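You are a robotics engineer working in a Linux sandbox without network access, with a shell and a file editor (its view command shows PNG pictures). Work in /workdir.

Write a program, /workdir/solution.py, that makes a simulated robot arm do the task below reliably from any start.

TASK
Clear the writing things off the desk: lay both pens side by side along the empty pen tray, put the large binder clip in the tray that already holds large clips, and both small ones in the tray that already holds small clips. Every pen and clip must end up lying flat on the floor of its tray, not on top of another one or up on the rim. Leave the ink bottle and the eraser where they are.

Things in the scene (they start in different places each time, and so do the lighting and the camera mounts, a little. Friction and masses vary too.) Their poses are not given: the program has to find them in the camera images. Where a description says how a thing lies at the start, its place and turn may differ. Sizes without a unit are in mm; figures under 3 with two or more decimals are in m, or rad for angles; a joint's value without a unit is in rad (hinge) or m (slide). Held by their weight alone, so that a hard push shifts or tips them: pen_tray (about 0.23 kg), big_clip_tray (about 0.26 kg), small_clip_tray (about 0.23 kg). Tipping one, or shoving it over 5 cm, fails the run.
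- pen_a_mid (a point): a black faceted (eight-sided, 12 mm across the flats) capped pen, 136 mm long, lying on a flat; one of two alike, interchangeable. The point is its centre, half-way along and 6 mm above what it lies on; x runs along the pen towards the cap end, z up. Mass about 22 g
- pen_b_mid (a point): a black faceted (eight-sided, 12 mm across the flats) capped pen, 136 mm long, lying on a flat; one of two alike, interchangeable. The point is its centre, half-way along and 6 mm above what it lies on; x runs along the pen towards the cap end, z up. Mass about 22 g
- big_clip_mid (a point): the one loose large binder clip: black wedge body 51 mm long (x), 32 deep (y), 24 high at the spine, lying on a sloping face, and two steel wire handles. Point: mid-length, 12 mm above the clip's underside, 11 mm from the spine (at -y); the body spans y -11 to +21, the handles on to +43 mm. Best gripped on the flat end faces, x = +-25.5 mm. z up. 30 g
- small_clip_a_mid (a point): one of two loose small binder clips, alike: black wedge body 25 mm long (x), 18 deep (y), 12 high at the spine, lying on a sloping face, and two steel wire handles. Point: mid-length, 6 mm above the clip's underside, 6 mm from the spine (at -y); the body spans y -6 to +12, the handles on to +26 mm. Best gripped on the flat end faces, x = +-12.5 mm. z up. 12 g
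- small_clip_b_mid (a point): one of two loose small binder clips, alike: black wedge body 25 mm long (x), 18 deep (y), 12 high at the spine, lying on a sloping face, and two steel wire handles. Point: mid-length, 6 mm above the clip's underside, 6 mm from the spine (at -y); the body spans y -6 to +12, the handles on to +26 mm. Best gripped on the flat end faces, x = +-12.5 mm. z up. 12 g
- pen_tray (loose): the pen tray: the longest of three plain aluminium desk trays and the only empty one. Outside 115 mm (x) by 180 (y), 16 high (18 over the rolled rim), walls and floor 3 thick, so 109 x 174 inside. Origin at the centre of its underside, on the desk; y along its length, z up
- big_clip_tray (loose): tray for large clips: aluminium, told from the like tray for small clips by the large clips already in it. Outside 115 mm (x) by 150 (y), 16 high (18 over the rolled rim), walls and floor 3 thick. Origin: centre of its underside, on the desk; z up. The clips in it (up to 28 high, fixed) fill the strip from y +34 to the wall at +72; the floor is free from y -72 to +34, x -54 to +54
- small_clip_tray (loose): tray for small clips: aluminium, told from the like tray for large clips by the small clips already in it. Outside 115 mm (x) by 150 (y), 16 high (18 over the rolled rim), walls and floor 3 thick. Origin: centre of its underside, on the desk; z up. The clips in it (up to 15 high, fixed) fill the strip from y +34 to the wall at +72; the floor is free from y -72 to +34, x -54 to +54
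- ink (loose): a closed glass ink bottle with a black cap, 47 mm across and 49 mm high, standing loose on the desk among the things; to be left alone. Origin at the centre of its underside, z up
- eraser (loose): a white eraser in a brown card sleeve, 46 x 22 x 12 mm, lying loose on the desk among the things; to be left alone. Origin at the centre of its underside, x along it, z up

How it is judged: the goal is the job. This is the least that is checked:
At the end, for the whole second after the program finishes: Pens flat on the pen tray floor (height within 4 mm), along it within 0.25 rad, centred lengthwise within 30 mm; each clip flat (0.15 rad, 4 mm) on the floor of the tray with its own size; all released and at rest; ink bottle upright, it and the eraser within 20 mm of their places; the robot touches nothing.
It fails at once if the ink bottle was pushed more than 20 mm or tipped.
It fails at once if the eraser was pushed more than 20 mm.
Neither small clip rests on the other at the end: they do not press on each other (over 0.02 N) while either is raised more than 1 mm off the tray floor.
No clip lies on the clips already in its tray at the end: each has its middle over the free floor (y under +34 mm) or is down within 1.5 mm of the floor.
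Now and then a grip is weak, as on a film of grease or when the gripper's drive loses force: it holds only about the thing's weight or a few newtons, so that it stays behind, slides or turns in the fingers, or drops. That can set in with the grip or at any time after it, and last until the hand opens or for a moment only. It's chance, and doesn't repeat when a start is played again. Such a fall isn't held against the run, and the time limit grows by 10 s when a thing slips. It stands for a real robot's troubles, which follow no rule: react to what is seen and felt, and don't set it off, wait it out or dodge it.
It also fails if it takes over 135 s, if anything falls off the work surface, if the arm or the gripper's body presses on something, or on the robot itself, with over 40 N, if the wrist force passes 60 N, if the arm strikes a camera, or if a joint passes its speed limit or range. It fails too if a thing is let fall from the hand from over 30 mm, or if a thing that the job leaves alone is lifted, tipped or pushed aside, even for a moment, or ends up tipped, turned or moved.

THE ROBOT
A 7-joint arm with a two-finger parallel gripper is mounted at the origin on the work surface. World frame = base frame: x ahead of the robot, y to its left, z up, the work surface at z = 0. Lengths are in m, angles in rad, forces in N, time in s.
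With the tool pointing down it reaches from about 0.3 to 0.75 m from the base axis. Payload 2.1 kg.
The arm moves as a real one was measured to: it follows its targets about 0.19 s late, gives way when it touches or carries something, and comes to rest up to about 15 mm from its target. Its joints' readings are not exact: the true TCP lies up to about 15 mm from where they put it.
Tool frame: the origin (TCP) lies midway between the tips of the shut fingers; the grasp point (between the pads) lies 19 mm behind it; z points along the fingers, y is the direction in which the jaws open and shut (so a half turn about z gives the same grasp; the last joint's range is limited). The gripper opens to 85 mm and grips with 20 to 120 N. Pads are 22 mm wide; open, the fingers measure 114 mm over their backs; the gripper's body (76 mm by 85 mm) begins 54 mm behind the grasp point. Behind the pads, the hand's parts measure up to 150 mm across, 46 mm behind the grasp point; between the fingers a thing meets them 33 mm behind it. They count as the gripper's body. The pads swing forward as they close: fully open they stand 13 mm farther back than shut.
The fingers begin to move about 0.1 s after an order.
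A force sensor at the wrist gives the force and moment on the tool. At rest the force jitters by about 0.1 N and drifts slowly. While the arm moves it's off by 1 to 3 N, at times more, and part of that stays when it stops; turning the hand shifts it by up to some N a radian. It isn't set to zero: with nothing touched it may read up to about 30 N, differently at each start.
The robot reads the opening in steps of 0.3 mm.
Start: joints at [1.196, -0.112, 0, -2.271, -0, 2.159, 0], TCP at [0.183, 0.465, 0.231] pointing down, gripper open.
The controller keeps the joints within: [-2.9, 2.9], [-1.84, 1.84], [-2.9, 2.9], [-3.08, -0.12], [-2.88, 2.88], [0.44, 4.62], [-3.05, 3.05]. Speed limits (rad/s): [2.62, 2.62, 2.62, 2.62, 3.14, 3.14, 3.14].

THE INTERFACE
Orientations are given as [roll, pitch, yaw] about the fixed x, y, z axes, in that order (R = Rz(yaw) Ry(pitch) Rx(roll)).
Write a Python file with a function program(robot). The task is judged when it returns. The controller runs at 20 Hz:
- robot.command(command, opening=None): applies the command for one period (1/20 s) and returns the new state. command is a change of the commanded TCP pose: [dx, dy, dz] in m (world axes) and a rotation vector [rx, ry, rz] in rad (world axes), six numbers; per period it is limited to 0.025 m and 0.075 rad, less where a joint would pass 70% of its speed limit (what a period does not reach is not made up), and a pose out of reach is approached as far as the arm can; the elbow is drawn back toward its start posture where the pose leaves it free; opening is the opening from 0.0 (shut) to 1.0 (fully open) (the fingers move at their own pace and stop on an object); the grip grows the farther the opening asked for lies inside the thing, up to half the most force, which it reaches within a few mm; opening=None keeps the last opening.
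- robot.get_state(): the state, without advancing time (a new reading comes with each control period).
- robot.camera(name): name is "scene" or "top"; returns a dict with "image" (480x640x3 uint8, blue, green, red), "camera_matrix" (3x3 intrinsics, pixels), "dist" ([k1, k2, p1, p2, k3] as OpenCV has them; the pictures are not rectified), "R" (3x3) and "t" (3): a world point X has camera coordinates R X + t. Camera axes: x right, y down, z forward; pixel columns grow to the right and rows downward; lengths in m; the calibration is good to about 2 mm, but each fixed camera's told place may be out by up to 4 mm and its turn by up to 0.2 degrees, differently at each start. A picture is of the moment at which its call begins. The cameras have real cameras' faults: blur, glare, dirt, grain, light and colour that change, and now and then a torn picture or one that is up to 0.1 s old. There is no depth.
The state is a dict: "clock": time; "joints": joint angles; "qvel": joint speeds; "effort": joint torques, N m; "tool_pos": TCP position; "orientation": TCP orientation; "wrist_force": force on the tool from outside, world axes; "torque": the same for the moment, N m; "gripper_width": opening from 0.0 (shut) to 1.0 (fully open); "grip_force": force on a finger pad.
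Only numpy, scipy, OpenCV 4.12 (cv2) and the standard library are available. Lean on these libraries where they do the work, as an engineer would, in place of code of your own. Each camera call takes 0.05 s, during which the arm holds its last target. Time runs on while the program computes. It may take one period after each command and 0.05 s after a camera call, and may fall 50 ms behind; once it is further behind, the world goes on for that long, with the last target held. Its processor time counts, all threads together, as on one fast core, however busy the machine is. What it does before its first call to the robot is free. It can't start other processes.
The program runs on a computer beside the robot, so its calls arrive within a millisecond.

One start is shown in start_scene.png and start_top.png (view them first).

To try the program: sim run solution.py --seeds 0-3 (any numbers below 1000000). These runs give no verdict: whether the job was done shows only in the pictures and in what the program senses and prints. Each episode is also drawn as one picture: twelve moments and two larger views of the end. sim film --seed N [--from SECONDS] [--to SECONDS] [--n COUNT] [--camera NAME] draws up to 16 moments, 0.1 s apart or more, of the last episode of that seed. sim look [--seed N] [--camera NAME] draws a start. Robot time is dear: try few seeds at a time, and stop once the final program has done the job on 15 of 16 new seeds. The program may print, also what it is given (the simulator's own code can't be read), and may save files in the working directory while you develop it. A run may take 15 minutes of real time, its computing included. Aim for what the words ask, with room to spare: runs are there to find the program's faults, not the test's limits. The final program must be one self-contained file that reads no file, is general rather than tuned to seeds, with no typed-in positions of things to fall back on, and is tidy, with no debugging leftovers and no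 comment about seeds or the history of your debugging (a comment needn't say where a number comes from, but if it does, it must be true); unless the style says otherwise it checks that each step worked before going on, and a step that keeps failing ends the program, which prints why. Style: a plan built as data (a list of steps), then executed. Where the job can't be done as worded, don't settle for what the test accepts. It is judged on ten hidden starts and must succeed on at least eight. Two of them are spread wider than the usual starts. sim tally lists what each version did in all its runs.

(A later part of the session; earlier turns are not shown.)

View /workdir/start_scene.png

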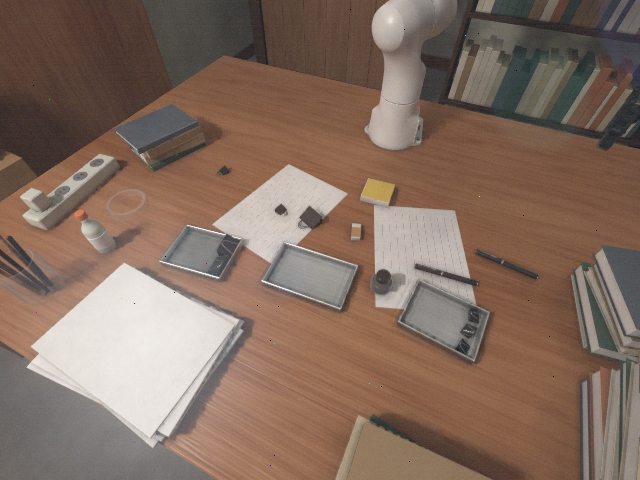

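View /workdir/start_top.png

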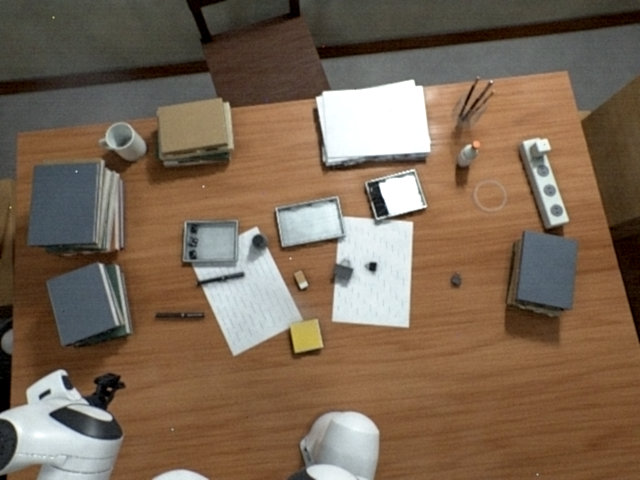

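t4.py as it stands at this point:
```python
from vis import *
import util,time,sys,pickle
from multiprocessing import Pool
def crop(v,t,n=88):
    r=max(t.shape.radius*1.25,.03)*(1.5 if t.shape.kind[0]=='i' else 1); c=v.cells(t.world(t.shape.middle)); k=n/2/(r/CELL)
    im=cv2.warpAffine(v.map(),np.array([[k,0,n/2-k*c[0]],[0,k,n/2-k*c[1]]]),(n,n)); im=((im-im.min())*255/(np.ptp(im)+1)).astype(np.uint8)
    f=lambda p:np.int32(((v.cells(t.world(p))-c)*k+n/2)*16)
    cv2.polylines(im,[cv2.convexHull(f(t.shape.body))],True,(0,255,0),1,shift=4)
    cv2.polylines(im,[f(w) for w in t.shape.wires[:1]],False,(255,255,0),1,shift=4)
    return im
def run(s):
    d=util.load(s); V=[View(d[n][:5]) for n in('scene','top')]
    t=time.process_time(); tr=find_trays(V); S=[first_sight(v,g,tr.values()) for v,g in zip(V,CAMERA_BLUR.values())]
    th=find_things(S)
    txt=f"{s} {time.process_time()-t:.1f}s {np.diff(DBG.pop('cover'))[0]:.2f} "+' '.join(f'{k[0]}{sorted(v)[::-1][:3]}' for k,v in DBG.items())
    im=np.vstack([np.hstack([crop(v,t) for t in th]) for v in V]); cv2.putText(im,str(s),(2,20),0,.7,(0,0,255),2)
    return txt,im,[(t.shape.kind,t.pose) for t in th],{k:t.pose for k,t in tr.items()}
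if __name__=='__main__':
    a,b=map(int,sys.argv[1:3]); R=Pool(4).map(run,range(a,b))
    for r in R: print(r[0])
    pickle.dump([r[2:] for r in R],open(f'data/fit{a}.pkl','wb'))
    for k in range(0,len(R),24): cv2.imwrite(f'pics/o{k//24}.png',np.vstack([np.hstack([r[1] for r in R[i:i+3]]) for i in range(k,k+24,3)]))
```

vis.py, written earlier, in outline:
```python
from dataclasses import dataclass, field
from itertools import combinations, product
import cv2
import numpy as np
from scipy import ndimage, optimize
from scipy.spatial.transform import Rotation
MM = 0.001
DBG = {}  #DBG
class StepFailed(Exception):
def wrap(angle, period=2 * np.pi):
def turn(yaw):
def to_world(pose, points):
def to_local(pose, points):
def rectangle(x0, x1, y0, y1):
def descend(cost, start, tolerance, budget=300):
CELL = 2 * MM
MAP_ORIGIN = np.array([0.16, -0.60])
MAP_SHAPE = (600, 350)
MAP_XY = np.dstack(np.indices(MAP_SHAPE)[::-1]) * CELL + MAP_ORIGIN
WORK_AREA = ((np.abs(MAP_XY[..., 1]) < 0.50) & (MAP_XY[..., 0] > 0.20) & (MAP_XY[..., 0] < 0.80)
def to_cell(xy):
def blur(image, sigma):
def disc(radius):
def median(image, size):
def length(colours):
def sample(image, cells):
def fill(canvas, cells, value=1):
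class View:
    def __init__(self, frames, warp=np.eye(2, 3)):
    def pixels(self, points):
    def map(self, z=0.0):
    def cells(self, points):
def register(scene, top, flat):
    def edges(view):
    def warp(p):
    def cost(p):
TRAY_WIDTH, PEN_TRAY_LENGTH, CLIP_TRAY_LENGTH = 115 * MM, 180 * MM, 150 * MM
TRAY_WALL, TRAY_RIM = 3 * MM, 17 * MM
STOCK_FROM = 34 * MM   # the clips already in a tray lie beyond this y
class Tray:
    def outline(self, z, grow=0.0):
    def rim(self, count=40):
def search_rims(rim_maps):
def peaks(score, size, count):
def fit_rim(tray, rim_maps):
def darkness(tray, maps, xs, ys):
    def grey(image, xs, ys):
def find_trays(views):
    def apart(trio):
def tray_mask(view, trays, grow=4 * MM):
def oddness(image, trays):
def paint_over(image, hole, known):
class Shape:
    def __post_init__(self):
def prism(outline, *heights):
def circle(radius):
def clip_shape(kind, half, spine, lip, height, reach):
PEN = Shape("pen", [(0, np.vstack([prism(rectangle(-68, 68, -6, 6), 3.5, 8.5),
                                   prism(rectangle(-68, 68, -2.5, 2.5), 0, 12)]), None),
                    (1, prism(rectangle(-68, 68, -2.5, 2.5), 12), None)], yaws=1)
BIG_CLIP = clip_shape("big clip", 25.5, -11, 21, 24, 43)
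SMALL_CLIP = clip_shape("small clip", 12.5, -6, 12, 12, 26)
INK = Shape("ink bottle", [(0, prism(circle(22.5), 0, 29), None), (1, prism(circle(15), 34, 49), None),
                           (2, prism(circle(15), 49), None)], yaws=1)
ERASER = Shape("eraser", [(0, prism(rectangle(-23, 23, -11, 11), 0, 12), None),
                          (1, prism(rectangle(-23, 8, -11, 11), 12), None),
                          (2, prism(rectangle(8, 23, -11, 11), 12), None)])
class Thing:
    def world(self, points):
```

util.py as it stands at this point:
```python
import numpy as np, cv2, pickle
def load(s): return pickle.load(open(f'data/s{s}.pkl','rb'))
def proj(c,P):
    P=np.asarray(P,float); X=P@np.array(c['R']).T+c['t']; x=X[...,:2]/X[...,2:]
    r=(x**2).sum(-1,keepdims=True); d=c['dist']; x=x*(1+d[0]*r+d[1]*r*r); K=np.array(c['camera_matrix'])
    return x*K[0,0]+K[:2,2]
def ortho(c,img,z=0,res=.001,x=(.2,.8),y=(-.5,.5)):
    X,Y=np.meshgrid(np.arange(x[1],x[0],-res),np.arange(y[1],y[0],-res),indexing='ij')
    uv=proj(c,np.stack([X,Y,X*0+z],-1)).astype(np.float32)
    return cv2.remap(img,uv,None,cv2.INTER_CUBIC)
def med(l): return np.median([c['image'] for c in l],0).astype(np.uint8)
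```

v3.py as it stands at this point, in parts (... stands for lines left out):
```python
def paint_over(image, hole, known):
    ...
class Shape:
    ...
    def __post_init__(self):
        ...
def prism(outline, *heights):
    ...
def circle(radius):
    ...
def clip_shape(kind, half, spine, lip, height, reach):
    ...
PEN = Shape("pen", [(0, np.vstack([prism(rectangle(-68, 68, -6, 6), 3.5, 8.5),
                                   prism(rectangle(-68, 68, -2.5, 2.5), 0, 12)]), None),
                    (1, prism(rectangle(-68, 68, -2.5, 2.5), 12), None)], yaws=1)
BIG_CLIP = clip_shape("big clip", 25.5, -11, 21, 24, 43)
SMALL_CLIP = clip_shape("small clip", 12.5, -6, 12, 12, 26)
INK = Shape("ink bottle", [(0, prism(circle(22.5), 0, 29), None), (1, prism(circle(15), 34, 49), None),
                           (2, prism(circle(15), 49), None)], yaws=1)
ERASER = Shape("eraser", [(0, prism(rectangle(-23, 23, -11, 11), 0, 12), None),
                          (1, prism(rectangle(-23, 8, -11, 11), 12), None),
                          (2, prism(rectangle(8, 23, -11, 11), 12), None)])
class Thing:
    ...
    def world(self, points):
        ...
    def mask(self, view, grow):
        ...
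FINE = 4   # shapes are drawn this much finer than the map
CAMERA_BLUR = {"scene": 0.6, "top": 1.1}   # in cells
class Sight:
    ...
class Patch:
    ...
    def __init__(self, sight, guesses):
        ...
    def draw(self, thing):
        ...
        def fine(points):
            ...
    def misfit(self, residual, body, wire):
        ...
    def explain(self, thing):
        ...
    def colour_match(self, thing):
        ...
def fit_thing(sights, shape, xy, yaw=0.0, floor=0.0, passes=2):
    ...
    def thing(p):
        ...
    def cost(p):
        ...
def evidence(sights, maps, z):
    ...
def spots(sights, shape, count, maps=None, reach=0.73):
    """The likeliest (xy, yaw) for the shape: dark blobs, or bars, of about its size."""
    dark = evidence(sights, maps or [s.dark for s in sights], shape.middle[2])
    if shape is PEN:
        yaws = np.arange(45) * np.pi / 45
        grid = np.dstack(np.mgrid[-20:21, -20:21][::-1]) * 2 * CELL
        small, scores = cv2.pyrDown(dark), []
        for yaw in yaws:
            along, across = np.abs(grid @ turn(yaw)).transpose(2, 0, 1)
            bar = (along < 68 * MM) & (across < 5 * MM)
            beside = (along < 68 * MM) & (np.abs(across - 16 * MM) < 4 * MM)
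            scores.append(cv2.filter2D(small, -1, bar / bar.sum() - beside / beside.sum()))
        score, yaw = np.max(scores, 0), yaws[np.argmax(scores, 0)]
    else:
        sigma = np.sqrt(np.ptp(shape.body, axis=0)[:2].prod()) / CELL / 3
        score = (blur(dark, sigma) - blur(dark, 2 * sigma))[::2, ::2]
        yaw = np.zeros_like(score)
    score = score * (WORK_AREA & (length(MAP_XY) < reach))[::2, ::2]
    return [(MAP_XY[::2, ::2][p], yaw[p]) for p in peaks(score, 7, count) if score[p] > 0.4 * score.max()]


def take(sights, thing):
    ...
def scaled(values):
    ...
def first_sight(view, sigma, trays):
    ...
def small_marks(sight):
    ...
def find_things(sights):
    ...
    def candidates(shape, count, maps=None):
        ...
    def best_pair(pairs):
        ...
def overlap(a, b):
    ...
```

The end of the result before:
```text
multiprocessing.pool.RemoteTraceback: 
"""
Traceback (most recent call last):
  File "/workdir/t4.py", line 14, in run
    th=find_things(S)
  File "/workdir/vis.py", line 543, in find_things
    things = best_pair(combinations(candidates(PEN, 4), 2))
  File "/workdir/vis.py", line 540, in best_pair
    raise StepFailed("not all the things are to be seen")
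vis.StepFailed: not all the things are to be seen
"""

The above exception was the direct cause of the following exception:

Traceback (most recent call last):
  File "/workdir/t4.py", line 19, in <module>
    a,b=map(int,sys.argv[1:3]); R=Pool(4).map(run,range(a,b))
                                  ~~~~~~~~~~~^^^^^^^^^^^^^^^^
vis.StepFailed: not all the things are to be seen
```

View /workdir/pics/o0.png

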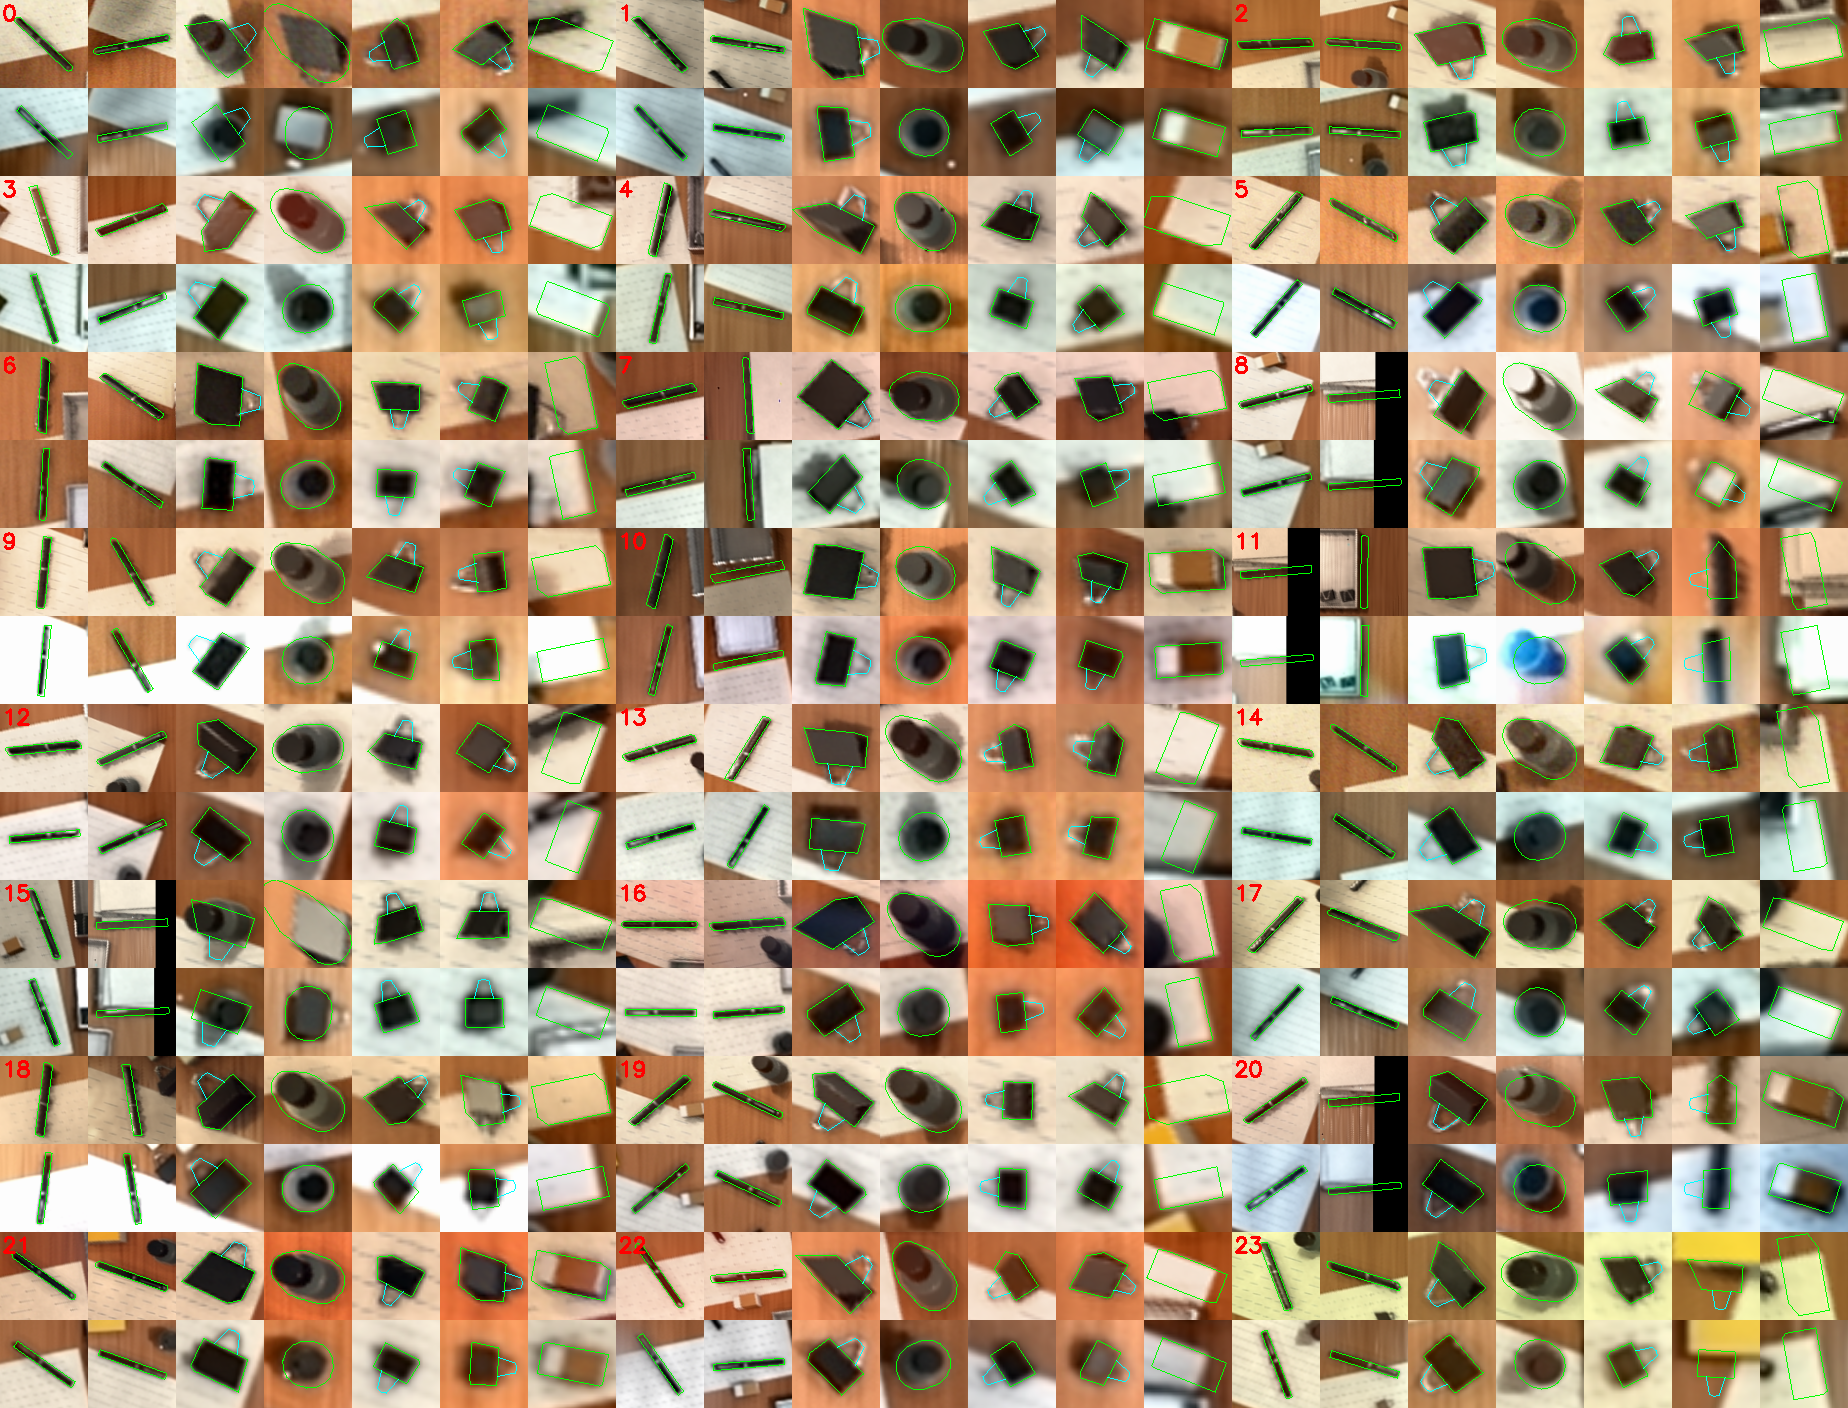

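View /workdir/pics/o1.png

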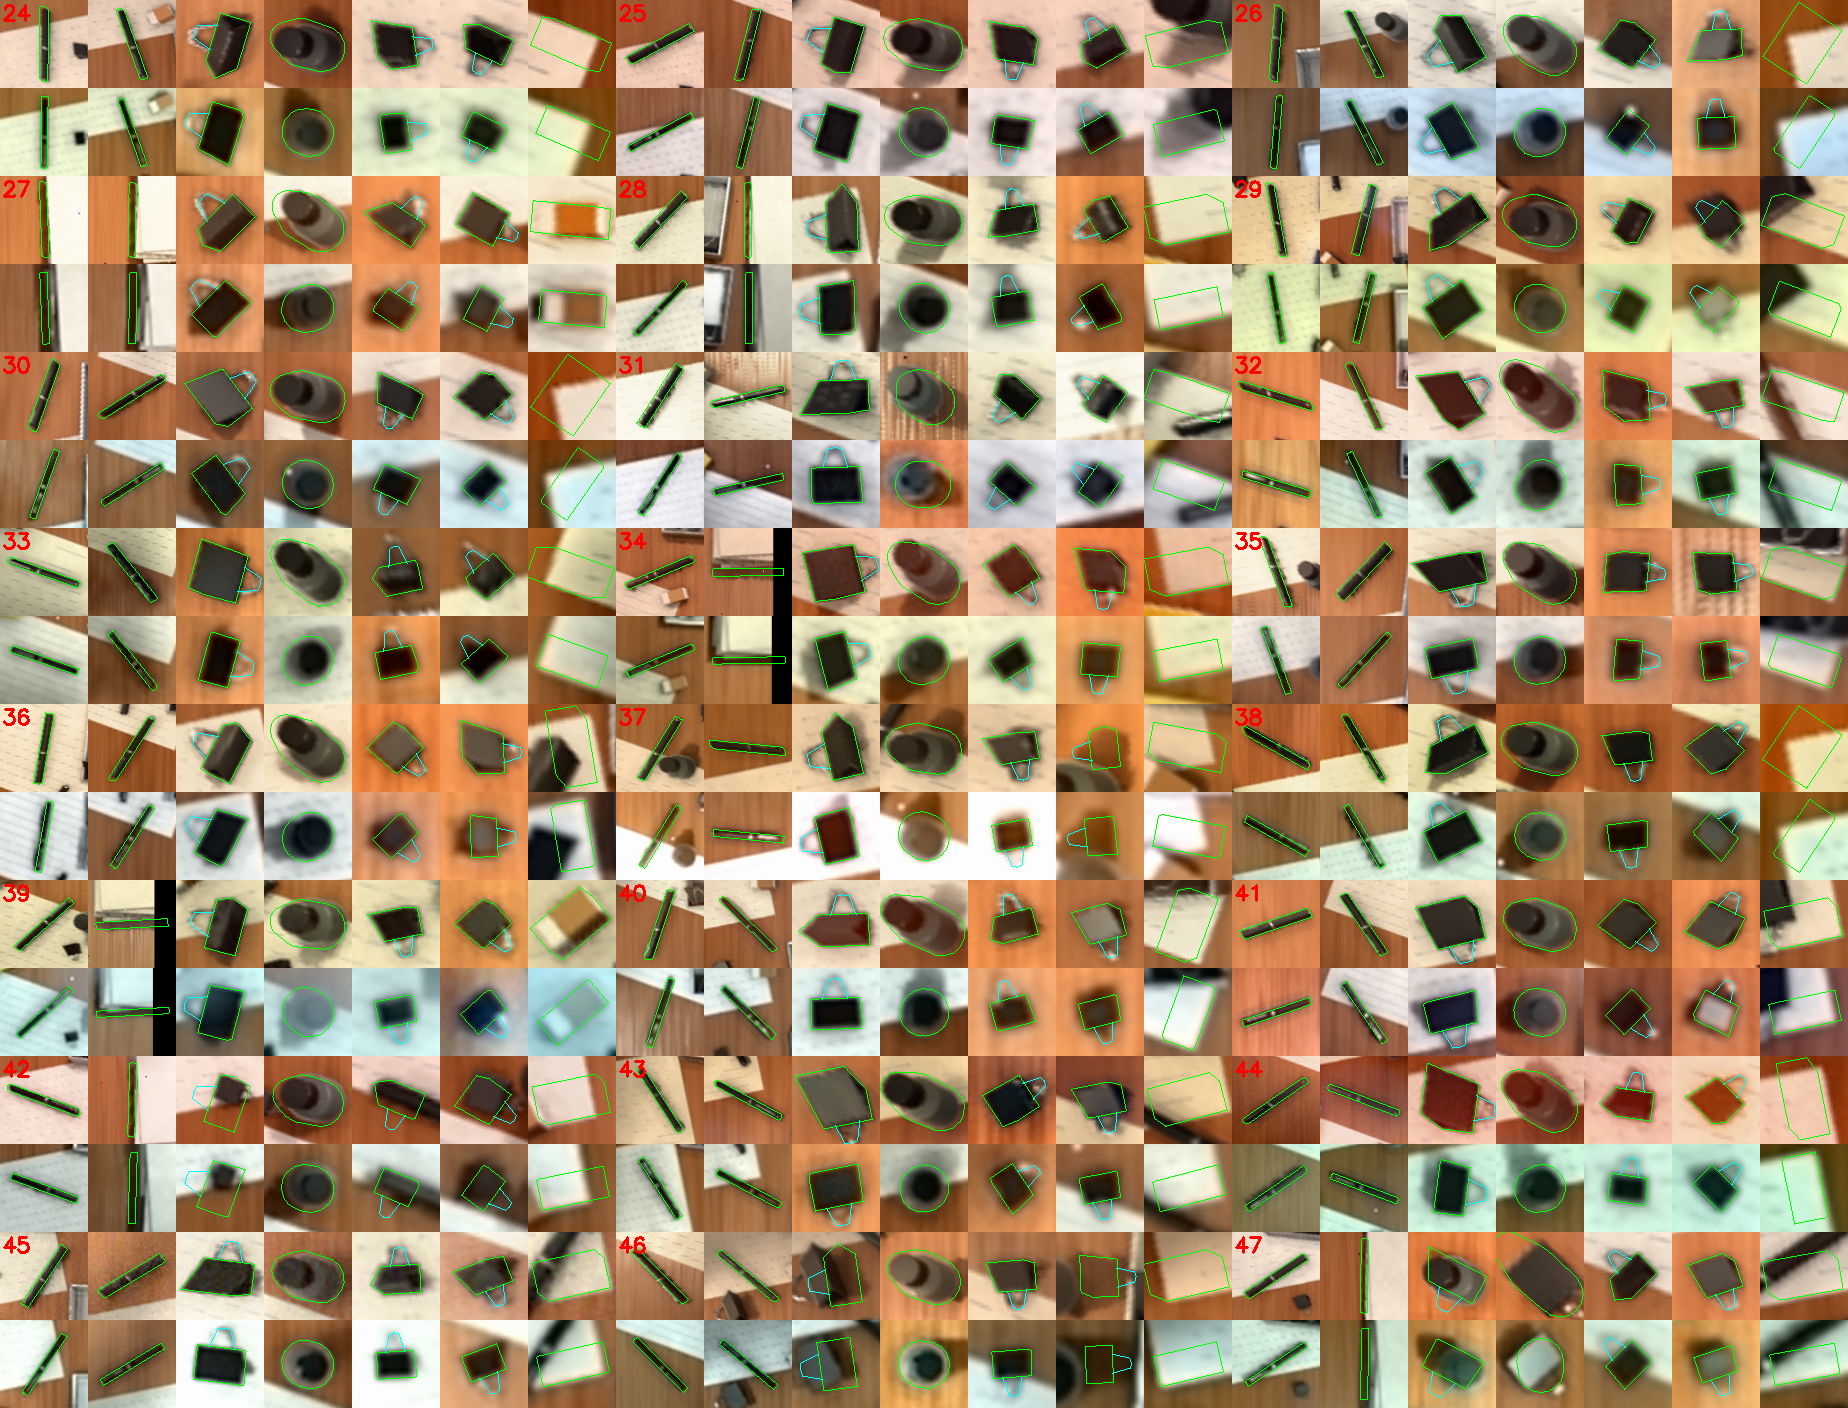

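```bash
cd /workdir; python3 - <<'E'
s=open('v3.py').read()
s=s.replace("for p in peaks(score, 7, count) if score[p] > 0.4 * score.max()]","for rank, p in enumerate(peaks(score, 7, count))\n            if rank < 3 or score[p] > 0.3 * score.max()]")
open('v3.py','w').write(s)
E
cat v1.py v2.py v3.py > vis.py; OMP_NUM_THREADS=1 python3 t4.py 0 48 2>&1 | tail -60
```

```text
0 7.2s 1.03 p[0.73, 0.5, 0.25] b[0.69, 0.11, -0.09] i[1.15, 0.22, -0.12] s[1.14, 1.07, 0.14] e[0.43, 0.09, 0.05]
1 6.4s 0.77 p[1.23, 1.18, 0.02] b[1.85, 0.21, 0.19] i[0.75, 0.67, -0.11] s[1.56, 0.64, 0.19] e[2.7, 0.65, 0.46]
2 6.8s 0.97 p[0.4, 0.3, 0.26] b[1.56, 0.42, 0.01] i[0.62, 0.48, -0.02] s[1.8, 1.02, 0.18] e[2.2, 0.54, 0.28]
3 6.9s 0.72 p[0.87, 0.48, 0.0] b[1.25, 0.84, 0.01] i[1.09, 0.24, 0.01] s[0.93, 0.75, 0.05] e[0.88, 0.45, 0.24]
4 6.6s 1.35 p[0.81, 0.43, -0.0] b[1.21, 0.43, 0.0] i[0.68, 0.15, 0.02] s[2.37, 1.28, 0.04] e[1.7, 0.62, 0.43]
5 6.4s 1.13 p[1.11, 0.34, -0.04] b[2.46, 0.5, 0.01] i[0.57, 0.37, -0.0] s[1.62, 1.56, 0.14] e[1.18, 0.31, 0.27]
6 6.4s 1.54 p[0.69, 0.6, -0.04] b[2.39, 0.32, 0.0] i[0.76, 0.47, -0.02] s[2.16, 1.52, 0.21] e[2.17, 0.48, 0.16]
7 6.2s 1.00 p[0.5, 0.44, 0.07] b[2.16, 0.84, -0.0] i[1.12, 0.67, -0.04] s[2.0, 1.38, 0.15] e[1.93, 1.43, 0.72]
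8 6.2s 0.82 p[0.77, 0.15, 0.08] b[0.82, 0.79, 0.01] i[0.9, 0.23, -0.05] s[1.89, 0.39, 0.33] e[1.46, 0.88, 0.07]
9 6.7s 1.20 p[0.66, 0.38, -0.0] b[2.35, 0.3, 0.0] i[0.57, 0.27, -0.03] s[1.0, 0.94, 0.02] e[2.83, 0.4, 0.3]
10 5.9s 1.55 p[0.54, 0.51, 0.19] b[3.13, 0.57, -0.24] i[0.81, 0.65, 0.16] s[2.27, 0.61, 0.0] e[2.2, 2.16, 0.5]
11 6.1s 0.61 p[0.27, 0.2, -0.0] b[3.14, 0.64, 0.0] i[0.72, 0.48, 0.03] s[1.85, 0.54, 0.15] e[0.94, 0.04, 0.03]
12 6.1s 0.88 p[1.11, 0.68, -0.05] b[1.24, 0.71, -0.19] i[1.12, 0.19, 0.16] s[1.54, 0.83, 0.6] e[1.84, 0.61, 0.21]
13 5.5s 1.50 p[1.0, 0.61, -0.02] b[0.9, 0.72, -0.1] i[1.46, 0.4, 0.08] s[1.2, 1.02, 0.56] e[2.68, 0.71, 0.49]
14 5.4s 0.77 p[1.47, 0.51, -0.02] b[2.11, 0.39, 0.01] i[0.57, 0.56, -0.01] s[1.67, 0.99, 0.21] e[2.61, 1.87, 0.94]
15 5.8s 0.85 p[0.87, 0.18, -0.01] b[0.44, 0.01, -0.2] i[0.57, 0.44, 0.2] s[2.31, 1.69, 0.52] e[1.89, 0.5, 0.22]
16 6.1s 0.74 p[1.29, 1.24, -0.02] b[1.64, 0.68, 0.0] i[0.92, 0.34, 0.09] s[1.03, 0.89, 0.44] e[1.76, 0.95, 0.61]
17 6.0s 0.49 p[1.11, 0.72, -0.03] b[1.06, 0.78, 0.1] i[1.19, 0.09, -0.14] s[1.41, 1.4, 0.46] e[1.48, 0.39, 0.05]
18 6.0s 0.84 p[0.96, 0.55, 0.07] b[1.14, 0.06, 0.01] i[0.43, 0.3, -0.07] s[1.6, 0.68, 0.11] e[2.52, 0.33, 0.02]
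19 5.8s 0.96 p[0.71, 0.59, -0.0] b[2.09, 0.77, -0.25] i[1.32, 0.19, 0.08] s[2.1, 1.79, 0.2] e[1.55, 0.72, 0.14]
20 6.4s 1.07 p[0.53, 0.37, 0.04] b[1.23, 0.53, 0.01] i[0.33, 0.28, 0.1] s[1.4, 0.34, 0.32] e[0.75, 0.03, 0.02]
21 6.2s 1.26 p[1.19, 1.12, -0.02] b[2.99, 0.94, 0.0] i[1.03, 0.67, 0.01] s[1.98, 0.99, 0.17] e[1.47, 1.17, 0.26]
22 6.2s 1.51 p[0.72, 0.6, 0.19] b[1.53, 0.33, 0.0] i[0.48, 0.23, 0.0] s[1.05, 0.99, 0.29] e[0.64, 0.61, 0.29]
23 5.7s 1.64 p[0.72, 0.45, -0.0] b[1.46, 0.65, -0.18] i[1.05, 0.28, 0.09] s[1.99, 0.63, 0.01] e[1.88, 0.6, 0.46]
24 5.9s 0.80 p[1.03, 0.66, -0.01] b[0.44, 0.01, 0.01] i[0.47, 0.11, -0.02] s[2.35, 0.23, 0.17] e[1.43, 0.63, 0.2]
25 5.8s 0.92 p[1.3, 0.43, -0.0] b[2.74, 0.65, -0.27] i[0.82, 0.43, 0.05] s[2.31, 1.73, 0.16] e[1.61, 1.33, 0.52]
26 6.3s 0.58 p[0.59, 0.42, 0.04] b[1.94, 0.01, 0.0] i[0.64, 0.58, -0.01] s[1.35, 1.32, 0.7] e[2.82, 0.25, 0.02]
27 6.3s 1.15 p[0.16, 0.05, 0.04] b[1.22, 0.68, 0.02] i[0.59, 0.27, -0.0] s[0.94, 0.8, 0.33] e[1.68, 0.31, 0.27]
28 6.1s 0.86 p[1.19, 0.12, 0.02] b[2.25, 0.78, 0.07] i[1.25, 0.43, 0.07] s[1.57, 0.84, 0.14] e[0.49, 0.39, 0.27]
29 5.7s 1.08 p[1.0, 0.31, 0.01] b[2.16, 0.51, 0.01] i[0.47, 0.34, -0.02] s[2.25, 0.83, 0.01] e[2.23, 0.6, 0.47]
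30 5.6s 0.43 p[0.65, 0.45, 0.17] b[1.12, 0.35, -0.19] i[0.62, 0.51, 0.0] s[2.26, 1.55, 0.26] e[1.53, 0.68, 0.05]
31 5.7s 0.36 p[0.89, 0.61, 0.19] b[2.38, 2.37, 0.56] i[0.47, 0.42, 0.0] s[2.32, 1.14, 0.21] e[1.37, 0.69, 0.45]
32 6.2s 0.66 p[0.68, 0.51, 0.03] b[2.21, 0.9, 0.0] i[1.69, 0.33, -0.01] s[1.45, 1.17, 0.28] e[2.62, 0.89, 0.67]
33 6.0s 1.19 p[1.53, 0.27, -0.02] b[1.53, 0.72, 0.01] i[1.67, 0.38, 0.02] s[1.1, 0.82, 0.17] e[2.82, 0.63, 0.24]
34 6.8s 0.89 p[0.5, 0.38, -0.04] b[2.0, 0.62, 0.01] i[0.9, 0.8, 0.03] s[1.51, 1.14, 0.27] e[0.41, 0.15, 0.15]
35 6.2s 1.25 p[0.75, 0.69, 0.03] b[2.81, 0.66, -0.14] i[0.98, 0.3, 0.03] s[1.71, 1.31, 0.4] e[2.21, 0.32, 0.31]
36 6.0s 1.32 p[0.85, 0.48, 0.02] b[2.4, 1.07, -0.08] i[1.42, 0.34, 0.17] s[1.1, 0.91, 0.05] e[2.69, 1.15, 0.68]
37 6.4s 0.88 p[0.4, 0.4, -0.01] b[1.99, 0.35, 0.01] i[0.82, 0.38, -0.02] s[1.62, 0.58, 0.2] e[1.38, 0.46, 0.37]
38 6.6s 0.58 p[0.57, 0.49, 0.1] b[2.13, 0.47, 0.0] i[0.64, 0.51, -0.01] s[1.47, 0.74, 0.31] e[1.21, 0.22, 0.08]
39 5.7s 1.57 p[0.86, 0.44, 0.01] b[1.99, 0.65, 0.64] i[0.57, 0.27, -0.02] s[2.49, 0.95, 0.01] e[0.98, 0.35, 0.18]
40 6.3s 1.22 p[0.46, 0.44, 0.0] b[2.36, 0.34, 0.0] i[0.68, 0.29, -0.08] s[1.11, 0.56, 0.26] e[1.24, 1.05, 0.19]
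41 6.0s 1.64 p[0.82, 0.6, 0.46] b[2.6, 0.56, 0.0] i[0.73, 0.65, 0.07] s[1.31, 1.02, 0.0] e[2.63, 0.28, 0.16]
42 6.0s 1.32 p[1.35, 0.53, 0.04] b[0.53, 0.18, 0.07] i[0.41, 0.17, 0.02] s[1.52, 0.45, 0.01] e[1.5, 0.52, 0.45]
43 5.7s 1.38 p[1.09, 0.89, -0.03] b[1.3, 0.47, 0.01] i[1.26, 0.51, 0.0] s[0.84, 0.83, 0.21] e[2.22, 0.45, 0.44]
44 5.9s 0.92 p[0.4, 0.36, 0.08] b[1.74, 0.48, -0.16] i[0.78, 0.57, 0.07] s[1.91, 1.74, 0.5] e[1.38, 0.43, 0.28]
45 5.5s 1.20 p[0.57, 0.31, -0.01] b[2.66, 0.09, 0.01] i[0.52, 0.46, -0.0] s[2.31, 1.05, 0.17] e[1.95, 0.21, 0.18]
46 6.4s 1.19 p[1.11, 0.54, -0.0] b[0.41, 0.01, 0.0] i[0.67, 0.08, -0.0] s[0.9, 0.27, 0.17] e[0.73, 0.43, 0.16]
47 6.5s 1.16 p[0.92, 0.52, 0.28] b[0.74, 0.01, -0.07] i[0.91, 0.33, -0.03] s[2.04, 1.2, 0.22] e[2.58, 2.4, 0.58]
```

View /workdir/pics/o1.png

```bash
cd /workdir; cat > t5.py <<'E'
from vis import *
import util,sys
T=[]
for s in map(int,sys.argv[1:]):
    d=util.load(s); V=[View(d[n][:5]) for n in('scene','top')]
    tr=find_trays(V); S=[first_sight(v,g,tr.values()) for v,g in zip(V,CAMERA_BLUR.values())]
    th=find_things(S); ims=[x.image.astype(np.uint8) for x in S]
    dk=(np.dstack([S[0].dark,S[0].dark,S[1].dark])*255).astype(np.uint8)
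    for t in th: cv2.polylines(dk,[cv2.convexHull(np.int32(V[0].cells(t.world(t.shape.points))))],True,(0,255,0)); cv2.putText(dk,t.shape.kind[0],np.int32(to_cell(t.pose[:2])+15),0,.5,(0,255,255))
    T.append(np.hstack([i[60:540,40:260] for i in ims+[dk]]))
cv2.imwrite('pics/o2.png',np.vstack([np.hstack(T[i:i+3]) for i in range(0,len(T),3)]))
E
OMP_NUM_THREADS=1 python3 t5.py 15 24 27 28 42 46
```

View /workdir/pics/o2.png

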